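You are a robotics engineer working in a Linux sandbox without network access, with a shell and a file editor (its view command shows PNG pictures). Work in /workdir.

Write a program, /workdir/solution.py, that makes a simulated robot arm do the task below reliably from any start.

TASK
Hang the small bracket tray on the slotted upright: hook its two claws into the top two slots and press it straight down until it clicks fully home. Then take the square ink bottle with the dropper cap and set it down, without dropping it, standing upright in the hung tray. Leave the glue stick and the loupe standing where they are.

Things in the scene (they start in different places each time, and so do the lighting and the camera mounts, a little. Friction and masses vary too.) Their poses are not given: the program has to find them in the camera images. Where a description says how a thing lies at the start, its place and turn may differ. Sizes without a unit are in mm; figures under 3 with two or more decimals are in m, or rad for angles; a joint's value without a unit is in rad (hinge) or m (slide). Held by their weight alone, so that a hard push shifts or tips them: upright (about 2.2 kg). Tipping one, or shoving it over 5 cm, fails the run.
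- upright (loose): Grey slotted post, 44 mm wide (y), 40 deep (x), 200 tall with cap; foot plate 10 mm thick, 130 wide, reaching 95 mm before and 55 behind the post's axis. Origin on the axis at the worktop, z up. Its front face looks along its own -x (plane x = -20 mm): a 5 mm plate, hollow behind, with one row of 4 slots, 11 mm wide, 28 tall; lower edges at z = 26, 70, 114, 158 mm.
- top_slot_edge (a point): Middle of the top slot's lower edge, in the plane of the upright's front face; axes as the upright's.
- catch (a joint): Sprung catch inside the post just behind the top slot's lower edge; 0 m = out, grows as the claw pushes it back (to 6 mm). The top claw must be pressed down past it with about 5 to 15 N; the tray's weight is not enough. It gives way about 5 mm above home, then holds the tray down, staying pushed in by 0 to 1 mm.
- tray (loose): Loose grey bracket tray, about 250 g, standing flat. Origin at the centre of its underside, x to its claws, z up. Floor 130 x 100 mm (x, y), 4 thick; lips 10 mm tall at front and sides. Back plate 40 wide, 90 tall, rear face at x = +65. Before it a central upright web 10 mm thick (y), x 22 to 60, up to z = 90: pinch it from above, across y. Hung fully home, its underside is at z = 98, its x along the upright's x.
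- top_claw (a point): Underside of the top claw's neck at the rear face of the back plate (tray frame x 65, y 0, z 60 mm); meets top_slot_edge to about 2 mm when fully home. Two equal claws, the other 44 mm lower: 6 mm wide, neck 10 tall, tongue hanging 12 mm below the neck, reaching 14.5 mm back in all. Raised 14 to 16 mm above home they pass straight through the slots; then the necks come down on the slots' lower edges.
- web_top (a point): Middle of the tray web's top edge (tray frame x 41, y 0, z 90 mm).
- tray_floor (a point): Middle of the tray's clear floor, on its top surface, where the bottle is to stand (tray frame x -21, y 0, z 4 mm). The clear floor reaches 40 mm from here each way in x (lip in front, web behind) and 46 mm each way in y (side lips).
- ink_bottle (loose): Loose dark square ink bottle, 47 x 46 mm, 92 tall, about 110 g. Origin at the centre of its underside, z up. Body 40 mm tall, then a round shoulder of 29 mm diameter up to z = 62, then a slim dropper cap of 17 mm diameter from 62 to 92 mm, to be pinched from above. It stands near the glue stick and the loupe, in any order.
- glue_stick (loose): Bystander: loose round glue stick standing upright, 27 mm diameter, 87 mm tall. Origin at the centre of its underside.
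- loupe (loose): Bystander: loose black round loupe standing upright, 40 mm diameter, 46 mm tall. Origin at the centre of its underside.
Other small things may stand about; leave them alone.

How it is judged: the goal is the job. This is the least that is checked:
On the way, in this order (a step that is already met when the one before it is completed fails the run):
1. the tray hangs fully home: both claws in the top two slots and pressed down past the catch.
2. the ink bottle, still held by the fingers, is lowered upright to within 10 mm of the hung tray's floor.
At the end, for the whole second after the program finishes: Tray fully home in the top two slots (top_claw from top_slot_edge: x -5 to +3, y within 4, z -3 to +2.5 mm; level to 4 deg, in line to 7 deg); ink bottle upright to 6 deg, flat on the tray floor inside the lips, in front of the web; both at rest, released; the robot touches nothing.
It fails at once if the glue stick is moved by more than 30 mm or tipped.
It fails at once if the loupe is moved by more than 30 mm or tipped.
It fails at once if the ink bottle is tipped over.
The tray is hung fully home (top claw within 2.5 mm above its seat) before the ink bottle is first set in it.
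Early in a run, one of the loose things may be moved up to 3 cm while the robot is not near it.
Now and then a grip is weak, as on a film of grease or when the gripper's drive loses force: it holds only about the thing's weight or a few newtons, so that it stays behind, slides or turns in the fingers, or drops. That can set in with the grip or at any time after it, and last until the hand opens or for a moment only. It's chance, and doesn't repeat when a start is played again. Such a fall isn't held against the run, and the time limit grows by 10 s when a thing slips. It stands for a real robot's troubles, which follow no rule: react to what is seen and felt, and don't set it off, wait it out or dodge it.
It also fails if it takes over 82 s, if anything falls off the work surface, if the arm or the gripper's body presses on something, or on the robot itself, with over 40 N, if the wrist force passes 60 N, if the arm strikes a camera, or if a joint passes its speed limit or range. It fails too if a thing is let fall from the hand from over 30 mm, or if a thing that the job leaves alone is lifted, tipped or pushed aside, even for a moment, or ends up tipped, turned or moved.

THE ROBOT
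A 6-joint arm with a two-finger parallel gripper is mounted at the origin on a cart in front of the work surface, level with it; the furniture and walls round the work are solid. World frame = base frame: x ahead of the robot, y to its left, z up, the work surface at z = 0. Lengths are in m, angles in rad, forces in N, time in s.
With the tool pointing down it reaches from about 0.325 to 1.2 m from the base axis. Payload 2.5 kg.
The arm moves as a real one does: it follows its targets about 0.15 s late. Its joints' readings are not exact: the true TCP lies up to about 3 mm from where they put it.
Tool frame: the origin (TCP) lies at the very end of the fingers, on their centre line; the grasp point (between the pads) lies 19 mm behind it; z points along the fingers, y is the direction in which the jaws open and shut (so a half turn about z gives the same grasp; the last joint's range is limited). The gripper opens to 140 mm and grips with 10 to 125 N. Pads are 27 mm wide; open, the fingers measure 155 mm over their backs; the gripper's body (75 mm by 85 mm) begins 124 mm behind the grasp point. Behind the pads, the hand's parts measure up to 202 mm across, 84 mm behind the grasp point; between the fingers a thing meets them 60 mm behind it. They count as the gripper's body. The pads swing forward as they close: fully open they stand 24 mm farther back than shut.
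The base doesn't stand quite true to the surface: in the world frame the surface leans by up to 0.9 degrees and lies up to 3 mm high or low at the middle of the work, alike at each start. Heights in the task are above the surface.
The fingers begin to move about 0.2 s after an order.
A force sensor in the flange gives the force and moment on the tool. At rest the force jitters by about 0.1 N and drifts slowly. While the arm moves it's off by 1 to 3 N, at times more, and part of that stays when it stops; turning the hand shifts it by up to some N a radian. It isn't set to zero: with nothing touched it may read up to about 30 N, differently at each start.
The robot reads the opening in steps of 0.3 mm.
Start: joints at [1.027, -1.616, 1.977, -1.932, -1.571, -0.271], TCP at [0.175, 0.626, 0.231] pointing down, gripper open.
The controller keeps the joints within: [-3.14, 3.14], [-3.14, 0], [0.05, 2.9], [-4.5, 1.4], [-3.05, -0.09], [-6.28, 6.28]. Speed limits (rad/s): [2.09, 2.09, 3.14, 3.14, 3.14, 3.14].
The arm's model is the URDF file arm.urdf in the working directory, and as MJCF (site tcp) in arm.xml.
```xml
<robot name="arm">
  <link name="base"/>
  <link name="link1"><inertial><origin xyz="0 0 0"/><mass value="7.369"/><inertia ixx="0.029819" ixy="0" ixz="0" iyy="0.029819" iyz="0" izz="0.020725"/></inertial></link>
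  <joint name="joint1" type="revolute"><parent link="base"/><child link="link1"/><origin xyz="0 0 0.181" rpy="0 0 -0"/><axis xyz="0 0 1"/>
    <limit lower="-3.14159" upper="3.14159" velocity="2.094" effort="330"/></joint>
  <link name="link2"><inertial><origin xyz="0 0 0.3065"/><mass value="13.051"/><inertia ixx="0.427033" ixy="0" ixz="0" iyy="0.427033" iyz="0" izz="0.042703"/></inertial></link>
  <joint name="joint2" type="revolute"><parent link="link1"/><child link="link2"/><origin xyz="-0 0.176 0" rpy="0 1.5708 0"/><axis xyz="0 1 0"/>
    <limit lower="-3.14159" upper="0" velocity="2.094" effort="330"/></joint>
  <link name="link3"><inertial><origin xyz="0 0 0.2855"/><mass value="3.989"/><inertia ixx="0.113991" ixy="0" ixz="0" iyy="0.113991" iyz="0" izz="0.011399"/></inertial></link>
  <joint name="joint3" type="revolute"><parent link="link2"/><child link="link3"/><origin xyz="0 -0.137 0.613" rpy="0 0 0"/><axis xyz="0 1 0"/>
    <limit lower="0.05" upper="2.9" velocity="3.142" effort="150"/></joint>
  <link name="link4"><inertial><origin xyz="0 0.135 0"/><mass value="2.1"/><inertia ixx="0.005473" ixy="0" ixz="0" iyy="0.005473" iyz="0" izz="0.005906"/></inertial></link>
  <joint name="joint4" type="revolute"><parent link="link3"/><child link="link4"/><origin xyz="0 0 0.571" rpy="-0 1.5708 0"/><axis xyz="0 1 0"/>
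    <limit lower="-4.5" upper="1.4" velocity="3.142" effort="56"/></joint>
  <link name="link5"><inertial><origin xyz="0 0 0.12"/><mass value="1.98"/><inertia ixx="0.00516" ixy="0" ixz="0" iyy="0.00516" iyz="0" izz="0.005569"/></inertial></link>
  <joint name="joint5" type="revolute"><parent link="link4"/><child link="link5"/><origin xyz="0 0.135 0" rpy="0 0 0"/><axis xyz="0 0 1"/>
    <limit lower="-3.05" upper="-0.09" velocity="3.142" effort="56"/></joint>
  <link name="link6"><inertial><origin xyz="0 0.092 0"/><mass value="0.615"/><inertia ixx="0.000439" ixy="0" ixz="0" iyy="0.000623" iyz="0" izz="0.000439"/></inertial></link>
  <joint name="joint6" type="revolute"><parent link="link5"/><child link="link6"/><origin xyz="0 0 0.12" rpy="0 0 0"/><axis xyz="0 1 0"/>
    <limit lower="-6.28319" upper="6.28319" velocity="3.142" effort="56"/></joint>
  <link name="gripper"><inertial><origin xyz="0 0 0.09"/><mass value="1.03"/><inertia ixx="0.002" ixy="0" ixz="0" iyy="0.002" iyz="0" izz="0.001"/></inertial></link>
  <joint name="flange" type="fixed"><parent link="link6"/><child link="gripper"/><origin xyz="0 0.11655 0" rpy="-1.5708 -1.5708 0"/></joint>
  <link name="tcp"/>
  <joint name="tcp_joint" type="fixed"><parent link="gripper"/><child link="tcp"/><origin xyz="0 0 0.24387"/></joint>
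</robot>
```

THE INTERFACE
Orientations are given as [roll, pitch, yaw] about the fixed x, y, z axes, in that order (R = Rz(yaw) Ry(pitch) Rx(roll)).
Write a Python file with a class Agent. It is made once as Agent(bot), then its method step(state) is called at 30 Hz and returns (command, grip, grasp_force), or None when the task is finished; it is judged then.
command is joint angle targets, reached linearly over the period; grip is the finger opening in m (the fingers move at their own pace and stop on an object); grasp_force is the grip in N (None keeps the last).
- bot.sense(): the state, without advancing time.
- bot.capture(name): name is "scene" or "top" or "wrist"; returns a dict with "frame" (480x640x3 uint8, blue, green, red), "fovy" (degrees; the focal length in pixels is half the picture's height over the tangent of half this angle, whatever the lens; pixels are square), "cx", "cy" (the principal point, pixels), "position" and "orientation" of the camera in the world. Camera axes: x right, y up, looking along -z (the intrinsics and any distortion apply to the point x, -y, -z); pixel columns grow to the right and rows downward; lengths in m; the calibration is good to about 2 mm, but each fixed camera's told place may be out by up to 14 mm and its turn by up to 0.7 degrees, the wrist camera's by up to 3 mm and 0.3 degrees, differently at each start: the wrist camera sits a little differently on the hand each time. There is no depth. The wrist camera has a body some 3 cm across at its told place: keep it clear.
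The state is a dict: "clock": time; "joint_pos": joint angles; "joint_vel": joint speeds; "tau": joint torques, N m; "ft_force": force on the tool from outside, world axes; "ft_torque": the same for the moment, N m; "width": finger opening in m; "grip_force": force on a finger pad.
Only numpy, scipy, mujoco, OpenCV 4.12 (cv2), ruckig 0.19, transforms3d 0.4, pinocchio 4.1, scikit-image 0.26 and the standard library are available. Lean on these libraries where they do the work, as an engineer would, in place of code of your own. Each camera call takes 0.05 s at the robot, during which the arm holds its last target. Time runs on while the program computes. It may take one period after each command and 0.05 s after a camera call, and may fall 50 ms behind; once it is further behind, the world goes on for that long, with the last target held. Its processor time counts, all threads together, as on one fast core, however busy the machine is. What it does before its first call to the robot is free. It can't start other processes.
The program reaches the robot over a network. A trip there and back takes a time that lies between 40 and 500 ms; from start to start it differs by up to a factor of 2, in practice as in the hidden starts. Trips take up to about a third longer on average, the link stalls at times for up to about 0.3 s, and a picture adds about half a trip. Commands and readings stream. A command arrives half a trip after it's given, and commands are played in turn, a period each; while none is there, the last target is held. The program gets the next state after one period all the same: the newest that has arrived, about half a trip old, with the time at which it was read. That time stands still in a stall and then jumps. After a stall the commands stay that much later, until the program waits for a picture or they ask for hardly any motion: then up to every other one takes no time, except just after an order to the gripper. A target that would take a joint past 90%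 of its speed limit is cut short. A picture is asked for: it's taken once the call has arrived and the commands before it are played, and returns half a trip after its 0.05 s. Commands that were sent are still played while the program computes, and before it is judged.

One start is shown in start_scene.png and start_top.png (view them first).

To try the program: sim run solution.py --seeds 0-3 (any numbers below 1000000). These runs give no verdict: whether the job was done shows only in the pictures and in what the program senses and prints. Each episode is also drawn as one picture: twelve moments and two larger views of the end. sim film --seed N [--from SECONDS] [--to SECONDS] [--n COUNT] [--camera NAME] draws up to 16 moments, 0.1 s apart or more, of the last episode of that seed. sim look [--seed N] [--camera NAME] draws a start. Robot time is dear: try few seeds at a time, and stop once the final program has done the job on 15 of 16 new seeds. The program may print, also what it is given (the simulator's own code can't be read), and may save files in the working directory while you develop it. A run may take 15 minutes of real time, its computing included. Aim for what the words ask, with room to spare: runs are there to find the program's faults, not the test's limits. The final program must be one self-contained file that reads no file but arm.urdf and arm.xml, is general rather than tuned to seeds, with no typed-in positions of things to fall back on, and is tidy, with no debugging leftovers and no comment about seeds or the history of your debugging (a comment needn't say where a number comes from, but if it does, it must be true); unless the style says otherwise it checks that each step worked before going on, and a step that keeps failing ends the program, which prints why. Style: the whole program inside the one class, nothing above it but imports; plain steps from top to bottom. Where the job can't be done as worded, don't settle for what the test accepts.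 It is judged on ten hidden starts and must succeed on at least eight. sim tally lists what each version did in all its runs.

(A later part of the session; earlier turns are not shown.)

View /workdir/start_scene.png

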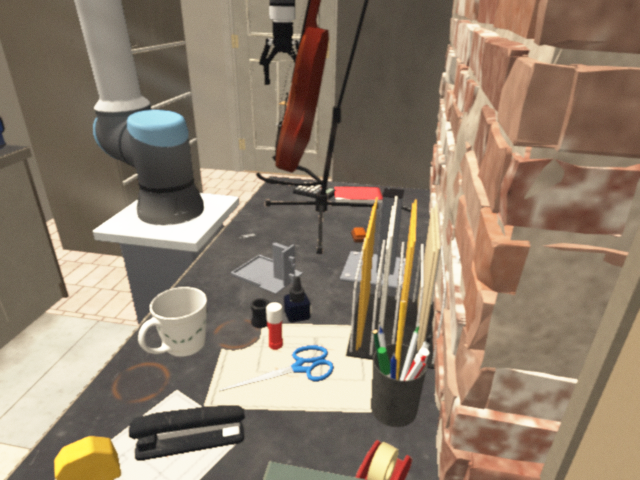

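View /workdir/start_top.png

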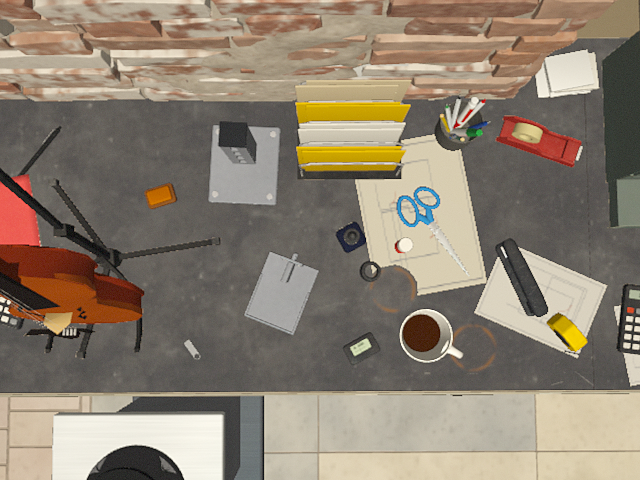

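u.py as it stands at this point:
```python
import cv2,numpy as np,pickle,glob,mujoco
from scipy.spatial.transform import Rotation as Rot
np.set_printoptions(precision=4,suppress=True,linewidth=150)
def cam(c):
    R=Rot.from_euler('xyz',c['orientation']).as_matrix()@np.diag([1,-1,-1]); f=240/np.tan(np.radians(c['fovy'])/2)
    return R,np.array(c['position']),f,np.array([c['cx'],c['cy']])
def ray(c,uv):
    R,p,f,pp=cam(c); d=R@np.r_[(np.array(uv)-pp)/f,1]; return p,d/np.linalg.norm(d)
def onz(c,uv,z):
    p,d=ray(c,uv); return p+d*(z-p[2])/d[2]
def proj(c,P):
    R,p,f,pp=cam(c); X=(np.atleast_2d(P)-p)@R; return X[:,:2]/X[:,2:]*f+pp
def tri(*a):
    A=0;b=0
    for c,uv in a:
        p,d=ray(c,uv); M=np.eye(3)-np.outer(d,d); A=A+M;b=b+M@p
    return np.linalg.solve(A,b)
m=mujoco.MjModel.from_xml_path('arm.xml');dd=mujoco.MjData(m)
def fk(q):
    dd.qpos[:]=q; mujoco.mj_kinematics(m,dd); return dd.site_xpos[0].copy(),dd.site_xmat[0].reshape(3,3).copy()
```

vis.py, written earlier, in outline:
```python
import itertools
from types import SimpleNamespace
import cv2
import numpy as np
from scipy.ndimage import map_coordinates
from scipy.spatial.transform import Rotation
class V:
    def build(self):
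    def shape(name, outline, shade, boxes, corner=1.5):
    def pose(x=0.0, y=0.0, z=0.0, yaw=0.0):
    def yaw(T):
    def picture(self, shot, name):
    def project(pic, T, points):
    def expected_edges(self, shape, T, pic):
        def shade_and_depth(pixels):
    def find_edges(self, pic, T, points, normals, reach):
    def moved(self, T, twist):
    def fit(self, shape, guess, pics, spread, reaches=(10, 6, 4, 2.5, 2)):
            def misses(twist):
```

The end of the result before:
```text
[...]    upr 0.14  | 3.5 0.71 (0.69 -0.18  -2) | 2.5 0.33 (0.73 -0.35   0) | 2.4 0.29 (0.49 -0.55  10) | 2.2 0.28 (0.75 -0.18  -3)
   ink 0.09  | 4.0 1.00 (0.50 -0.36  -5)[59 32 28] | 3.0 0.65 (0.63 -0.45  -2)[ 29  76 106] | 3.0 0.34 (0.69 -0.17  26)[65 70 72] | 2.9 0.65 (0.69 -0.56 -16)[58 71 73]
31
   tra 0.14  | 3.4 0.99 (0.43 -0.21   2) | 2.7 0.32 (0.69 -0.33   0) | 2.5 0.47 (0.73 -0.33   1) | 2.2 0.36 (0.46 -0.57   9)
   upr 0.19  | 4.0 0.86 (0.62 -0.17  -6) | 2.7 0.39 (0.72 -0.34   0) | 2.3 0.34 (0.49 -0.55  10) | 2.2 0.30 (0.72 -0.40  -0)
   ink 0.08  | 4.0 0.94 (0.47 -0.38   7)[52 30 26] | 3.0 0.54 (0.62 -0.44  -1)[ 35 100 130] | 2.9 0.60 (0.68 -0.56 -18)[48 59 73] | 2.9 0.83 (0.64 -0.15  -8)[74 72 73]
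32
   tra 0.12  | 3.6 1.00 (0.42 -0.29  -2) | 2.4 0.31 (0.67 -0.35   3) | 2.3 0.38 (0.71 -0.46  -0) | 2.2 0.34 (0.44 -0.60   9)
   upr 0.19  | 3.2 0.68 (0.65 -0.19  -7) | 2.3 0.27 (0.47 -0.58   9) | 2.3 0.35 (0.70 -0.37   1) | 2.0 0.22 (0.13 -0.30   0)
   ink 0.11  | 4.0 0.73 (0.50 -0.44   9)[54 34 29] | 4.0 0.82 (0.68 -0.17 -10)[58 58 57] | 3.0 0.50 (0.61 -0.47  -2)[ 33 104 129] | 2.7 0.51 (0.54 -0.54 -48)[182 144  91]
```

```bash
cd /workdir; cat >> u.py <<'E'
def overlay(v,p,items,k=3,size=300):
    im=p.frame.copy(); im[p.clear==0]+=np.uint8([0,0,40]); im=cv2.resize(im,None,fx=k,fy=k,interpolation=cv2.INTER_CUBIC)
    c=None
    for sh,T in items:
        P,N=v.expected_edges(sh,T,p)
        if len(P)==0: continue
        uv=v.project(p,T,P); f,ok=v.find_edges(p,T,P,N,2); c=(uv.max(0)+uv.min(0))/2
        for a,b,o in zip(uv,f,ok):
            cv2.circle(im,tuple(np.round((a+.5)*k-.5).astype(int)),1,(0,200,0) if o and np.linalg.norm(a-b)<1.2 else (0,0,255),-1)
    if size is None: return im
    if c is None: c=np.array([320,240])
    x,y=np.clip(c-size/2,0,[640-size,480-size]).astype(int)*k
    return im[y:y+size*k,x:x+size*k]
def ps(T): return np.r_[T[:3,3]*1000,Rot.from_matrix(T[:3,:3]).as_euler('xyz',degrees=True)].round(2)
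E
cat > t2.py <<'E'
from u import *; from vis import V; import time
v=V();v.build()
L=pickle.load(open(sorted(glob.glob('d/p1*'))[-1],'rb'))
P=[v.picture(s,s['name']) for s in L]
out=[]
for sh,sets in ((v.tray_shape,[[4],[6],[7],[8],[6,7],[4,6,7,8]]),(v.post_shape,[[4],[8],[9],[10],[8,10],[4,8,9,10]]),(v.bottle_shape,[[7],[8]])):
    T0=v.search(sh,P[0],(.45,-.3),.35 if sh.shade>0 else .2)[0][1]; print(sh.name,ps(T0))
    for s in sets:
        t=time.time()
        sc,T=v.search(sh,P[s[0]],T0[:2,3],.05)[0]; t1=time.time()
        T,q=v.fit(sh,T,[P[i] for i in s],[.01,.01,.01,.02,.02,.1] if sh.shade>0 else [.01,.01,1e-4,1e-3,1e-3,.1])
        print(s,ps(T),'%.1f %.2f'%(sc,q),'%.2f %.2f'%(t1-t,time.time()-t1))
    out+=[overlay(v,P[i],[(sh,T)],2) for i in {'t':(6,7),'u':(8,9,10),'i':(7,)}[sh.name[0]]]
cv2.imwrite('m.png',np.vstack([np.hstack(out[:3]),np.hstack(out[3:])]))
E
OMP_NUM_THREADS=1 python3 t2.py
```

View /workdir/m.png

```text
tray [ 449.38 -255.82    0.      0.      0.      6.  ]
[4] [ 457.8  -243.68   -5.82   -0.79    0.12    5.15] 3.8 0.97 0.03 0.02
[6] [ 457.49 -242.69   -4.69   -0.68    0.15    5.01] 3.8 0.91 0.03 0.02
[7] [ 456.97 -243.1    -6.25   -1.04    0.05    5.73] 3.2 0.84 0.03 0.02
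[8] [ 458.65 -244.1    -6.89   -0.46   -0.02    4.74] 3.9 0.97 0.03 0.02
[6, 7] [ 457.17 -242.85   -4.41   -0.76   -0.07    5.05] 3.8 0.81 0.03 0.03
[4, 6, 7, 8] [ 457.48 -243.46   -4.09   -0.83   -0.09    5.14] 3.8 0.83 0.03 0.05
upright [ 684.23 -198.48    0.      0.      0.    -12.  ]
[4] [ 682.67 -196.27   -7.16   -0.82    0.08  -13.31] 3.4 0.99 0.03 0.02
[8] [ 683.08 -197.21   -6.54   -0.46   -0.01  -13.2 ] 3.5 0.97 0.02 0.02
[9] [ 680.81 -197.98   -2.     -0.56   -0.07  -13.03] 3.4 0.86 0.02 0.03
[10] [ 682.36 -197.83   -4.96   -0.41   -0.29  -13.33] 3.4 0.86 0.02 0.03
[8, 10] [ 682.23 -197.57   -4.29   -0.45   -0.25  -13.24] 3.5 0.93 0.02 0.04
[4, 8, 9, 10] [ 681.2  -197.67   -1.87   -0.47   -0.31  -13.17] 3.4 0.89 0.03 0.08
ink bottle [ 521.09 -456.67    0.      0.      0.    -48.  ]
[7] [ 523.31 -458.45   -0.      0.     -0.    -42.73] 4.0 0.65 0.02 0.01
[8] [ 526.37 -459.74   -0.     -0.      0.    -40.3 ] 3.9 0.47 0.01 0.01
```

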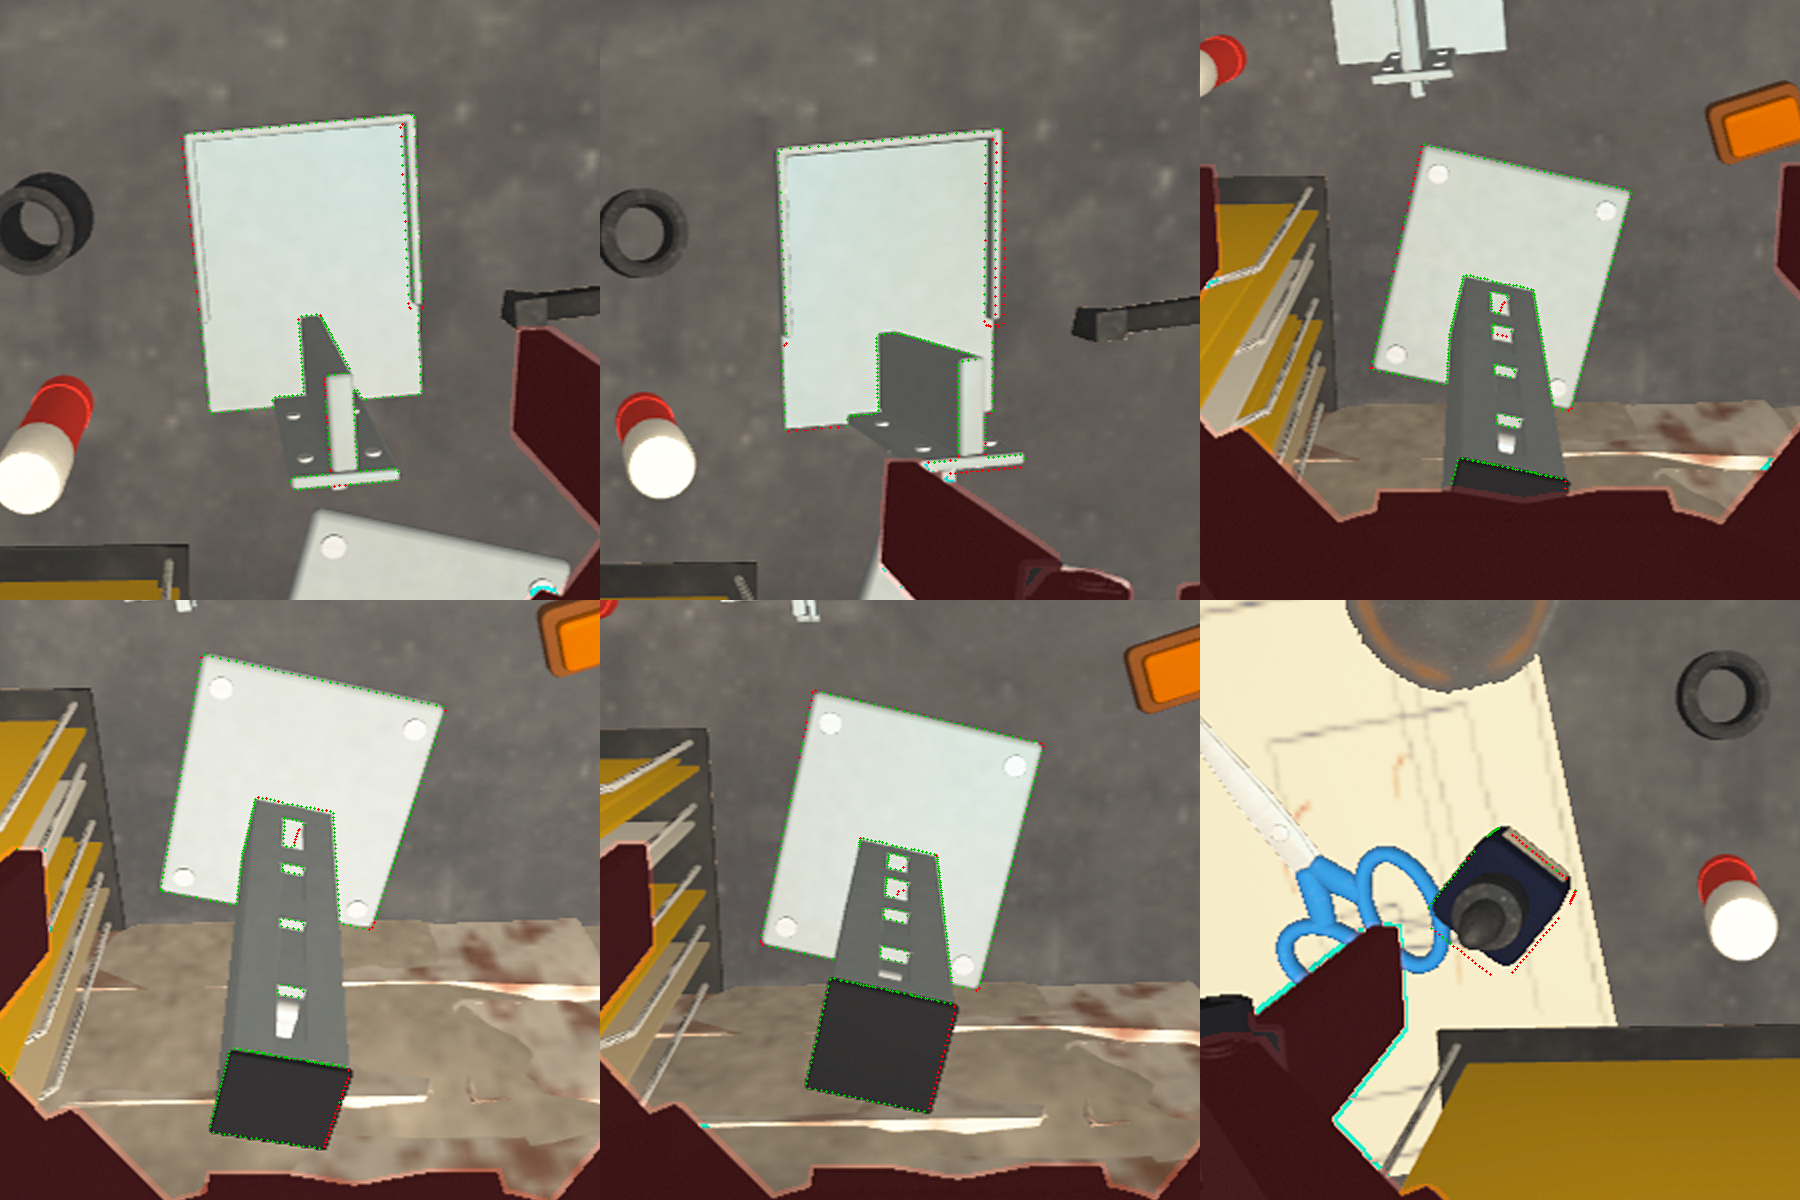

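```bash
cd /workdir; cat > t3.py <<'E'
from u import *; from vis import V
from scipy.optimize import least_squares
v=V();v.build()
L=pickle.load(open(sorted(glob.glob('d/p1*'))[-1],'rb'))
P=[v.picture(s,s['name']) for s in L]
# dense matches on the desk plane between views
idx=[4,6,7,8,9,10]
G=np.array([[.001,0,.2],[0,.001,-.7],[0,0,0],[0,0,1]])
H={i:P[i].K@(np.linalg.inv(P[i].T)@v.pose(0,0,-.003)@G)[:3] for i in idx}
W=lambda im,i:cv2.warpPerspective(im,H[i],(600,800),flags=cv2.INTER_LINEAR|cv2.WARP_INVERSE_MAP)
M=[]
for a in idx:
  for b in idx:
    if a>=b: continue
    A,B=W(P[a].grey,a),W(P[b].grey,b); m=cv2.erode(W(P[a].clear,a)&W(P[b].clear,b),np.ones((45,45),np.uint8))
    hp=lambda x:cv2.GaussianBlur(x,(0,0),1)-cv2.GaussianBlur(x,(0,0),6)
    A,B=hp(A),hp(B)
    for y in range(30,770,14):
      for x in range(30,520,14):
        if not m[y,x] or A[y-14:y+15,x-14:x+15].std()>4: continue
        r=cv2.matchTemplate(B[y-19:y+20,x-19:x+20],A[y-14:y+15,x-14:x+15],cv2.TM_CCOEFF_NORMED); _,s,_,(i,j)=cv2.minMaxLoc(r)
        if s<.85 or not(0<i<10 and 0<j<10): continue
        sp=lambda a,b,c:.5*(a-c)/(a-2*b+c)
        d=np.array([i-5+sp(*r[j,i-1:i+2]),j-5+sp(*r[j-1:j+2,i])])
        h=lambda H,p:(lambda q:q[:2]/q[2])(H@np.r_[p,1])
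        M.append((a,b,*h(H[a],[x,y]),*h(H[b],d+[x,y])))
M=np.array(M);print(len(M))
def res(p,usek):
    def back(i,uv):
        o=np.zeros((len(i),2))
        for k in idx:
            s=i==k; K=P[k].K; n=(uv[s]-K[:2,2])/K[0,0]; n=n*(1+usek*p[0]*(n**2).sum(1,keepdims=True))
            T=v.moved(P[k].T,p[4:10]); d=np.c_[n,np.ones(len(n))]@T[:3,:3].T; N=np.array([-p[2],-p[3],1]); t=(N@([.5,-.28,p[1]]-T[:3,3]))/(d@N); o[s]=(T[:3,3]+d*t[:,None])[:,:2]
        return o
    return np.r_[(back(M[:,0],M[:,2:4])-back(M[:,1],M[:,4:6])).ravel()*1000,p[4:7]/.002*.6,p[7:]/.003*.6]
for k in (0,1):
    r=least_squares(res,np.zeros(10),args=(k,),loss='soft_l1',f_scale=.3,x_scale=.01); print(r.x,np.median(abs(r.fun)))
E
python3 t3.py
```

```text
2903
[ 0.     -0.0028  0.0025 -0.009   0.     -0.0015  0.0003  0.0026  0.004   0.0094] 0.14070767429134878
[ 0.0016 -0.0028  0.002  -0.0089  0.     -0.0016  0.0005  0.0025  0.004   0.0094] 0.14155292748641024
```

```bash
cd /workdir; cat > t4.py <<'E'
from u import *; from vis import V
v=V();v.build()
L=pickle.load(open(sorted(glob.glob('d/p1*'))[-1],'rb'))
P=[v.picture(s,s['name']) for s in L]
for p in P: p.T=v.moved(p.T,np.array([0,-.0015,.0003,.0026,.004,.0094]))
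for sh,s,T in ((v.tray_shape,[4,6,7,8,9,10],v.pose(.4575,-.243,-.0033,.087)),(v.post_shape,[4,8,9,10],v.pose(.682,-.1975,-.0031,-.23))):
    T,q=v.fit(sh,T,[P[i] for i in s],[.01,.01,.01,.02,.02,.1]); print(ps(T),q)
    D={}
    for i in s:
        X,N=v.expected_edges(sh,T,P[i]); uv=v.project(P[i],T,X); f,ok=v.find_edges(P[i],T,X,N,3)
        for x,n,a,b,o in zip(X,N,uv,f,ok):
            t=sh.tangents[np.argmin(abs(sh.points-x).sum(1))]; k=tuple('*' if t[j] else '%.1f'%(x[j]*1000) for j in range(3))
            if o: D.setdefault(k,{}).setdefault(i,[]).append((b-a)@n)
    for k in sorted(D): print(k,' '.join('%d:%5.2f(%d)'%(i,np.median(r),len(r)) for i,r in D[k].items()))
E
python3 t4.py
```

```text
[ 455.59 -241.24   -5.05   -0.34   -0.09    4.43] 0.9128943758573388
('*', '-20.0', '4.0') 4:-0.17(1) 6:-0.32(1) 7:-0.84(1)
('*', '-20.0', '90.0') 4: 0.52(1) 6: 0.62(1) 8: 0.21(1) 9: 0.30(1)
('*', '-46.0', '14.0') 9:-0.11(13) 10: 0.09(14)
('*', '-46.0', '4.0') 9:-0.46(13) 10: 0.05(14)
('*', '-5.0', '4.0') 4:-0.27(18) 6:-0.30(18) 7:-1.31(18)
('*', '-5.0', '90.0') 4: 0.66(18) 6: 0.89(18) 7: 1.54(18) 8: 0.89(5) 9: 0.63(7)
('*', '-50.0', '14.0') 4: 0.22(21) 6: 0.51(21) 7:-0.27(21) 8: 0.76(21) 9: 1.20(14) 10: 1.03(21)
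('*', '-50.0', '4.0') 4: 0.12(10) 6: 0.16(10) 7: 0.69(10) 8: 0.04(11) 9:-0.14(10) 10: 0.03(11)
('*', '20.0', '4.0') 8:-0.17(1) 9:-0.75(1) 10:-0.42(1)
('*', '20.0', '90.0') 4: 0.08(1) 6:-0.38(1) 7:-0.72(1) 8: 0.36(1) 9: 0.13(1) 10: 0.80(1)
('*', '46.0', '14.0') 6: 0.09(19) 7:-0.89(19) 10: 0.63(1)
('*', '46.0', '4.0') 6:-0.32(20) 7:-1.26(19)
('*', '5.0', '4.0') 8:-0.38(18) 9:-0.69(18) 10:-0.43(16)
('*', '5.0', '90.0') 4: 0.11(11) 6: 0.11(15) 7:-0.27(8) 8: 0.38(18) 9: 0.47(18) 10: 0.42(17)
('*', '50.0', '14.0') 4: 0.63(21) 6: 1.11(21) 7: 1.75(20) 8: 0.13(21) 9: 0.10(12) 10: 0.06(21)
('*', '50.0', '4.0') 4: 0.08(10) 6: 0.08(10) 7:-0.16(10) 8: 0.10(11) 9: 0.10(11) 10: 0.08(11)
('-61.0', '*', '14.0') 4: 1.41(1) 6: 1.60(1) 7: 0.73(1) 8: 0.52(1) 10: 0.07(23)
('-61.0', '*', '4.0') 10:-0.98(23)
('-61.0', '-50.0', '*') 4: 0.04(2)
('-61.0', '46.0', '*') 4: 1.10(1) 10: 0.59(1)
('-61.0', '50.0', '*') 8:-0.20(2) 10:-0.35(2)
('-65.0', '*', '14.0') 4:-0.18(25) 6:-0.34(25) 7: 0.09(25) 8: 0.39(25) 10: 0.95(25)
('-65.0', '50.0', '*') 4: 0.28(1) 10: 0.40(1)
('22.0', '*', '14.0') 8: 2.99(1) 9:-0.03(1) 10: 2.95(1)
('22.0', '*', '4.0') 4:-0.35(4) 6:-0.51(4) 7:-0.05(4) 8:-0.01(4) 9:-0.07(4)
('22.0', '*', '90.0') 4: 0.38(4) 6: 0.40(4) 7: 0.37(2) 8: 0.04(3) 9: 0.19(3)
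('22.0', '-46.0', '*') 8:-1.60(3) 9:-3.13(3)
('22.0', '-5.0', '*') 8:-0.45(13) 9:-0.64(19)
('22.0', '-50.0', '*') 7:-2.79(1)
('22.0', '46.0', '*') 4:-1.82(1) 6:-2.29(2) 7:-3.13(3)
('22.0', '5.0', '*') 4:-0.72(20) 6:-1.01(20) 7:-0.44(19) 10:-0.66(18)
('22.0', '50.0', '*') 8: 0.02(1)
('60.0', '*', '4.0') 4:-0.04(8) 6:-0.42(8) 7:-0.11(7) 8: 0.24(10) 9:-0.03(7)
('60.0', '*', '90.0') 4: 0.31(14) 6: 0.72(14) 7: 0.50(13) 8: 0.34(14) 9: 0.21(14) 10:-0.12(4)
('60.0', '-20.0', '*') 8:-0.26(9) 9:-0.20(2)
('60.0', '20.0', '*') 4:-0.34(5) 6:-0.75(3) 10:-0.41(17)
('65.0', '*', '4.0') 4: 0.47(15) 6: 0.43(15) 7: 0.47(9) 8: 0.54(14) 9: 0.56(14) 10: 0.76(13)
('65.0', '*', '90.0') 4: 0.48(18) 6: 0.13(19) 7: 0.49(15) 8: 0.60(19) 9: 0.53(19) 10: 1.02(16)
[ 679.   -196.39   -3.72   -0.17   -0.09  -13.67] 0.9297820823244553
('*', '-22.0', '196.0') 8: 0.18(12) 9: 0.17(38)
('*', '-22.0', '200.0') 10: 0.37(19)
('*', '-22.0', '9.0') 4:-0.40(19) 8:-0.20(19) 9:-0.29(19)
('*', '-65.0', '9.0') 4: 0.58(37) 8: 0.76(37) 9: 0.82(37) 10: 0.90(37)
('*', '22.0', '200.0') 8: 1.24(1) 9: 1.67(19) 10: 2.04(19)
('*', '5.5', '114.0') 4:-0.52(1) 8:-0.47(1) 9:-1.00(1) 10:-0.56(1)
('*', '5.5', '158.0') 4:-1.04(1) 8:-0.92(1) 9:-1.11(1) 10:-0.77(1)
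('*', '5.5', '26.0') 4:-0.05(1) 8:-0.17(1) 9:-0.44(1) 10:-0.28(1)
('*', '5.5', '70.0') 4:-0.58(1) 8:-0.47(1) 9:-0.52(1) 10:-0.44(1)
('*', '5.5', '9.0') 8:-2.70(3) 9:-2.55(3) 10:-1.73(1)
('*', '65.0', '9.0') 4: 0.97(31) 8: 0.63(37) 9: 0.65(37) 10: 0.52(37)
('-15.0', '*', '114.0') 4:-0.03(3) 8:-0.20(4) 9:-0.26(4) 10: 0.06(4)
('-15.0', '*', '158.0') 8:-0.17(4) 9:-0.27(4) 10: 0.11(4)
('-15.0', '*', '70.0') 4:-0.04(3) 8:-2.90(3) 9:-0.25(4)
('-20.0', '*', '10.0') 4:-0.02(4) 8:-0.13(4) 9:-0.25(4) 10:-0.23(4)
('-20.0', '*', '114.0') 4:-0.04(4) 8: 0.16(4) 9: 0.17(4) 10:-0.15(4)
('-20.0', '*', '158.0') 4:-0.00(4) 8: 0.13(4) 9: 0.24(4) 10:-0.11(4)
('-20.0', '*', '196.0') 8: 0.17(39) 9:-0.35(39) 10: 0.69(39)
('-20.0', '*', '26.0') 4: 0.01(3) 8: 0.16(4) 9: 0.02(4) 10: 0.07(4)
('-20.0', '*', '54.0') 8:-0.17(2) 9:-0.23(2) 10:-0.06(3)
('-20.0', '*', '70.0') 4:-0.00(3) 8: 0.19(4) 9: 0.07(4) 10:-0.00(4)
('-20.0', '*', '9.0') 4:-0.71(14) 8:-0.79(14) 9:-1.03(14) 10:-0.64(14)
('-20.0', '*', '98.0') 10:-0.01(2)
('-20.0', '-22.0', '*') 10:-0.22(6)
('-20.0', '-5.5', '*') 4:-0.37(7) 8:-0.34(13) 9:-0.39(11) 10:-0.13(18)
('-20.0', '22.0', '*') 4:-0.33(22) 8:-0.25(34) 9:-0.32(26) 10:-0.11(43)
('-95.0', '*', '9.0') 4:-0.32(32) 8:-0.09(32) 9:-0.75(32) 10: 0.10(32)
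('20.0', '*', '200.0') 9: 0.58(21) 10: 0.60(21)
('20.0', '-22.0', '*') 4:-0.11(14) 8:-0.12(15) 9:-0.34(13)
('55.0', '*', '9.0') 4: 0.73(15) 8: 0.84(15) 9: 0.76(16) 10: 0.95(15)
('55.0', '-65.0', '*') 8: 1.89(1)
```

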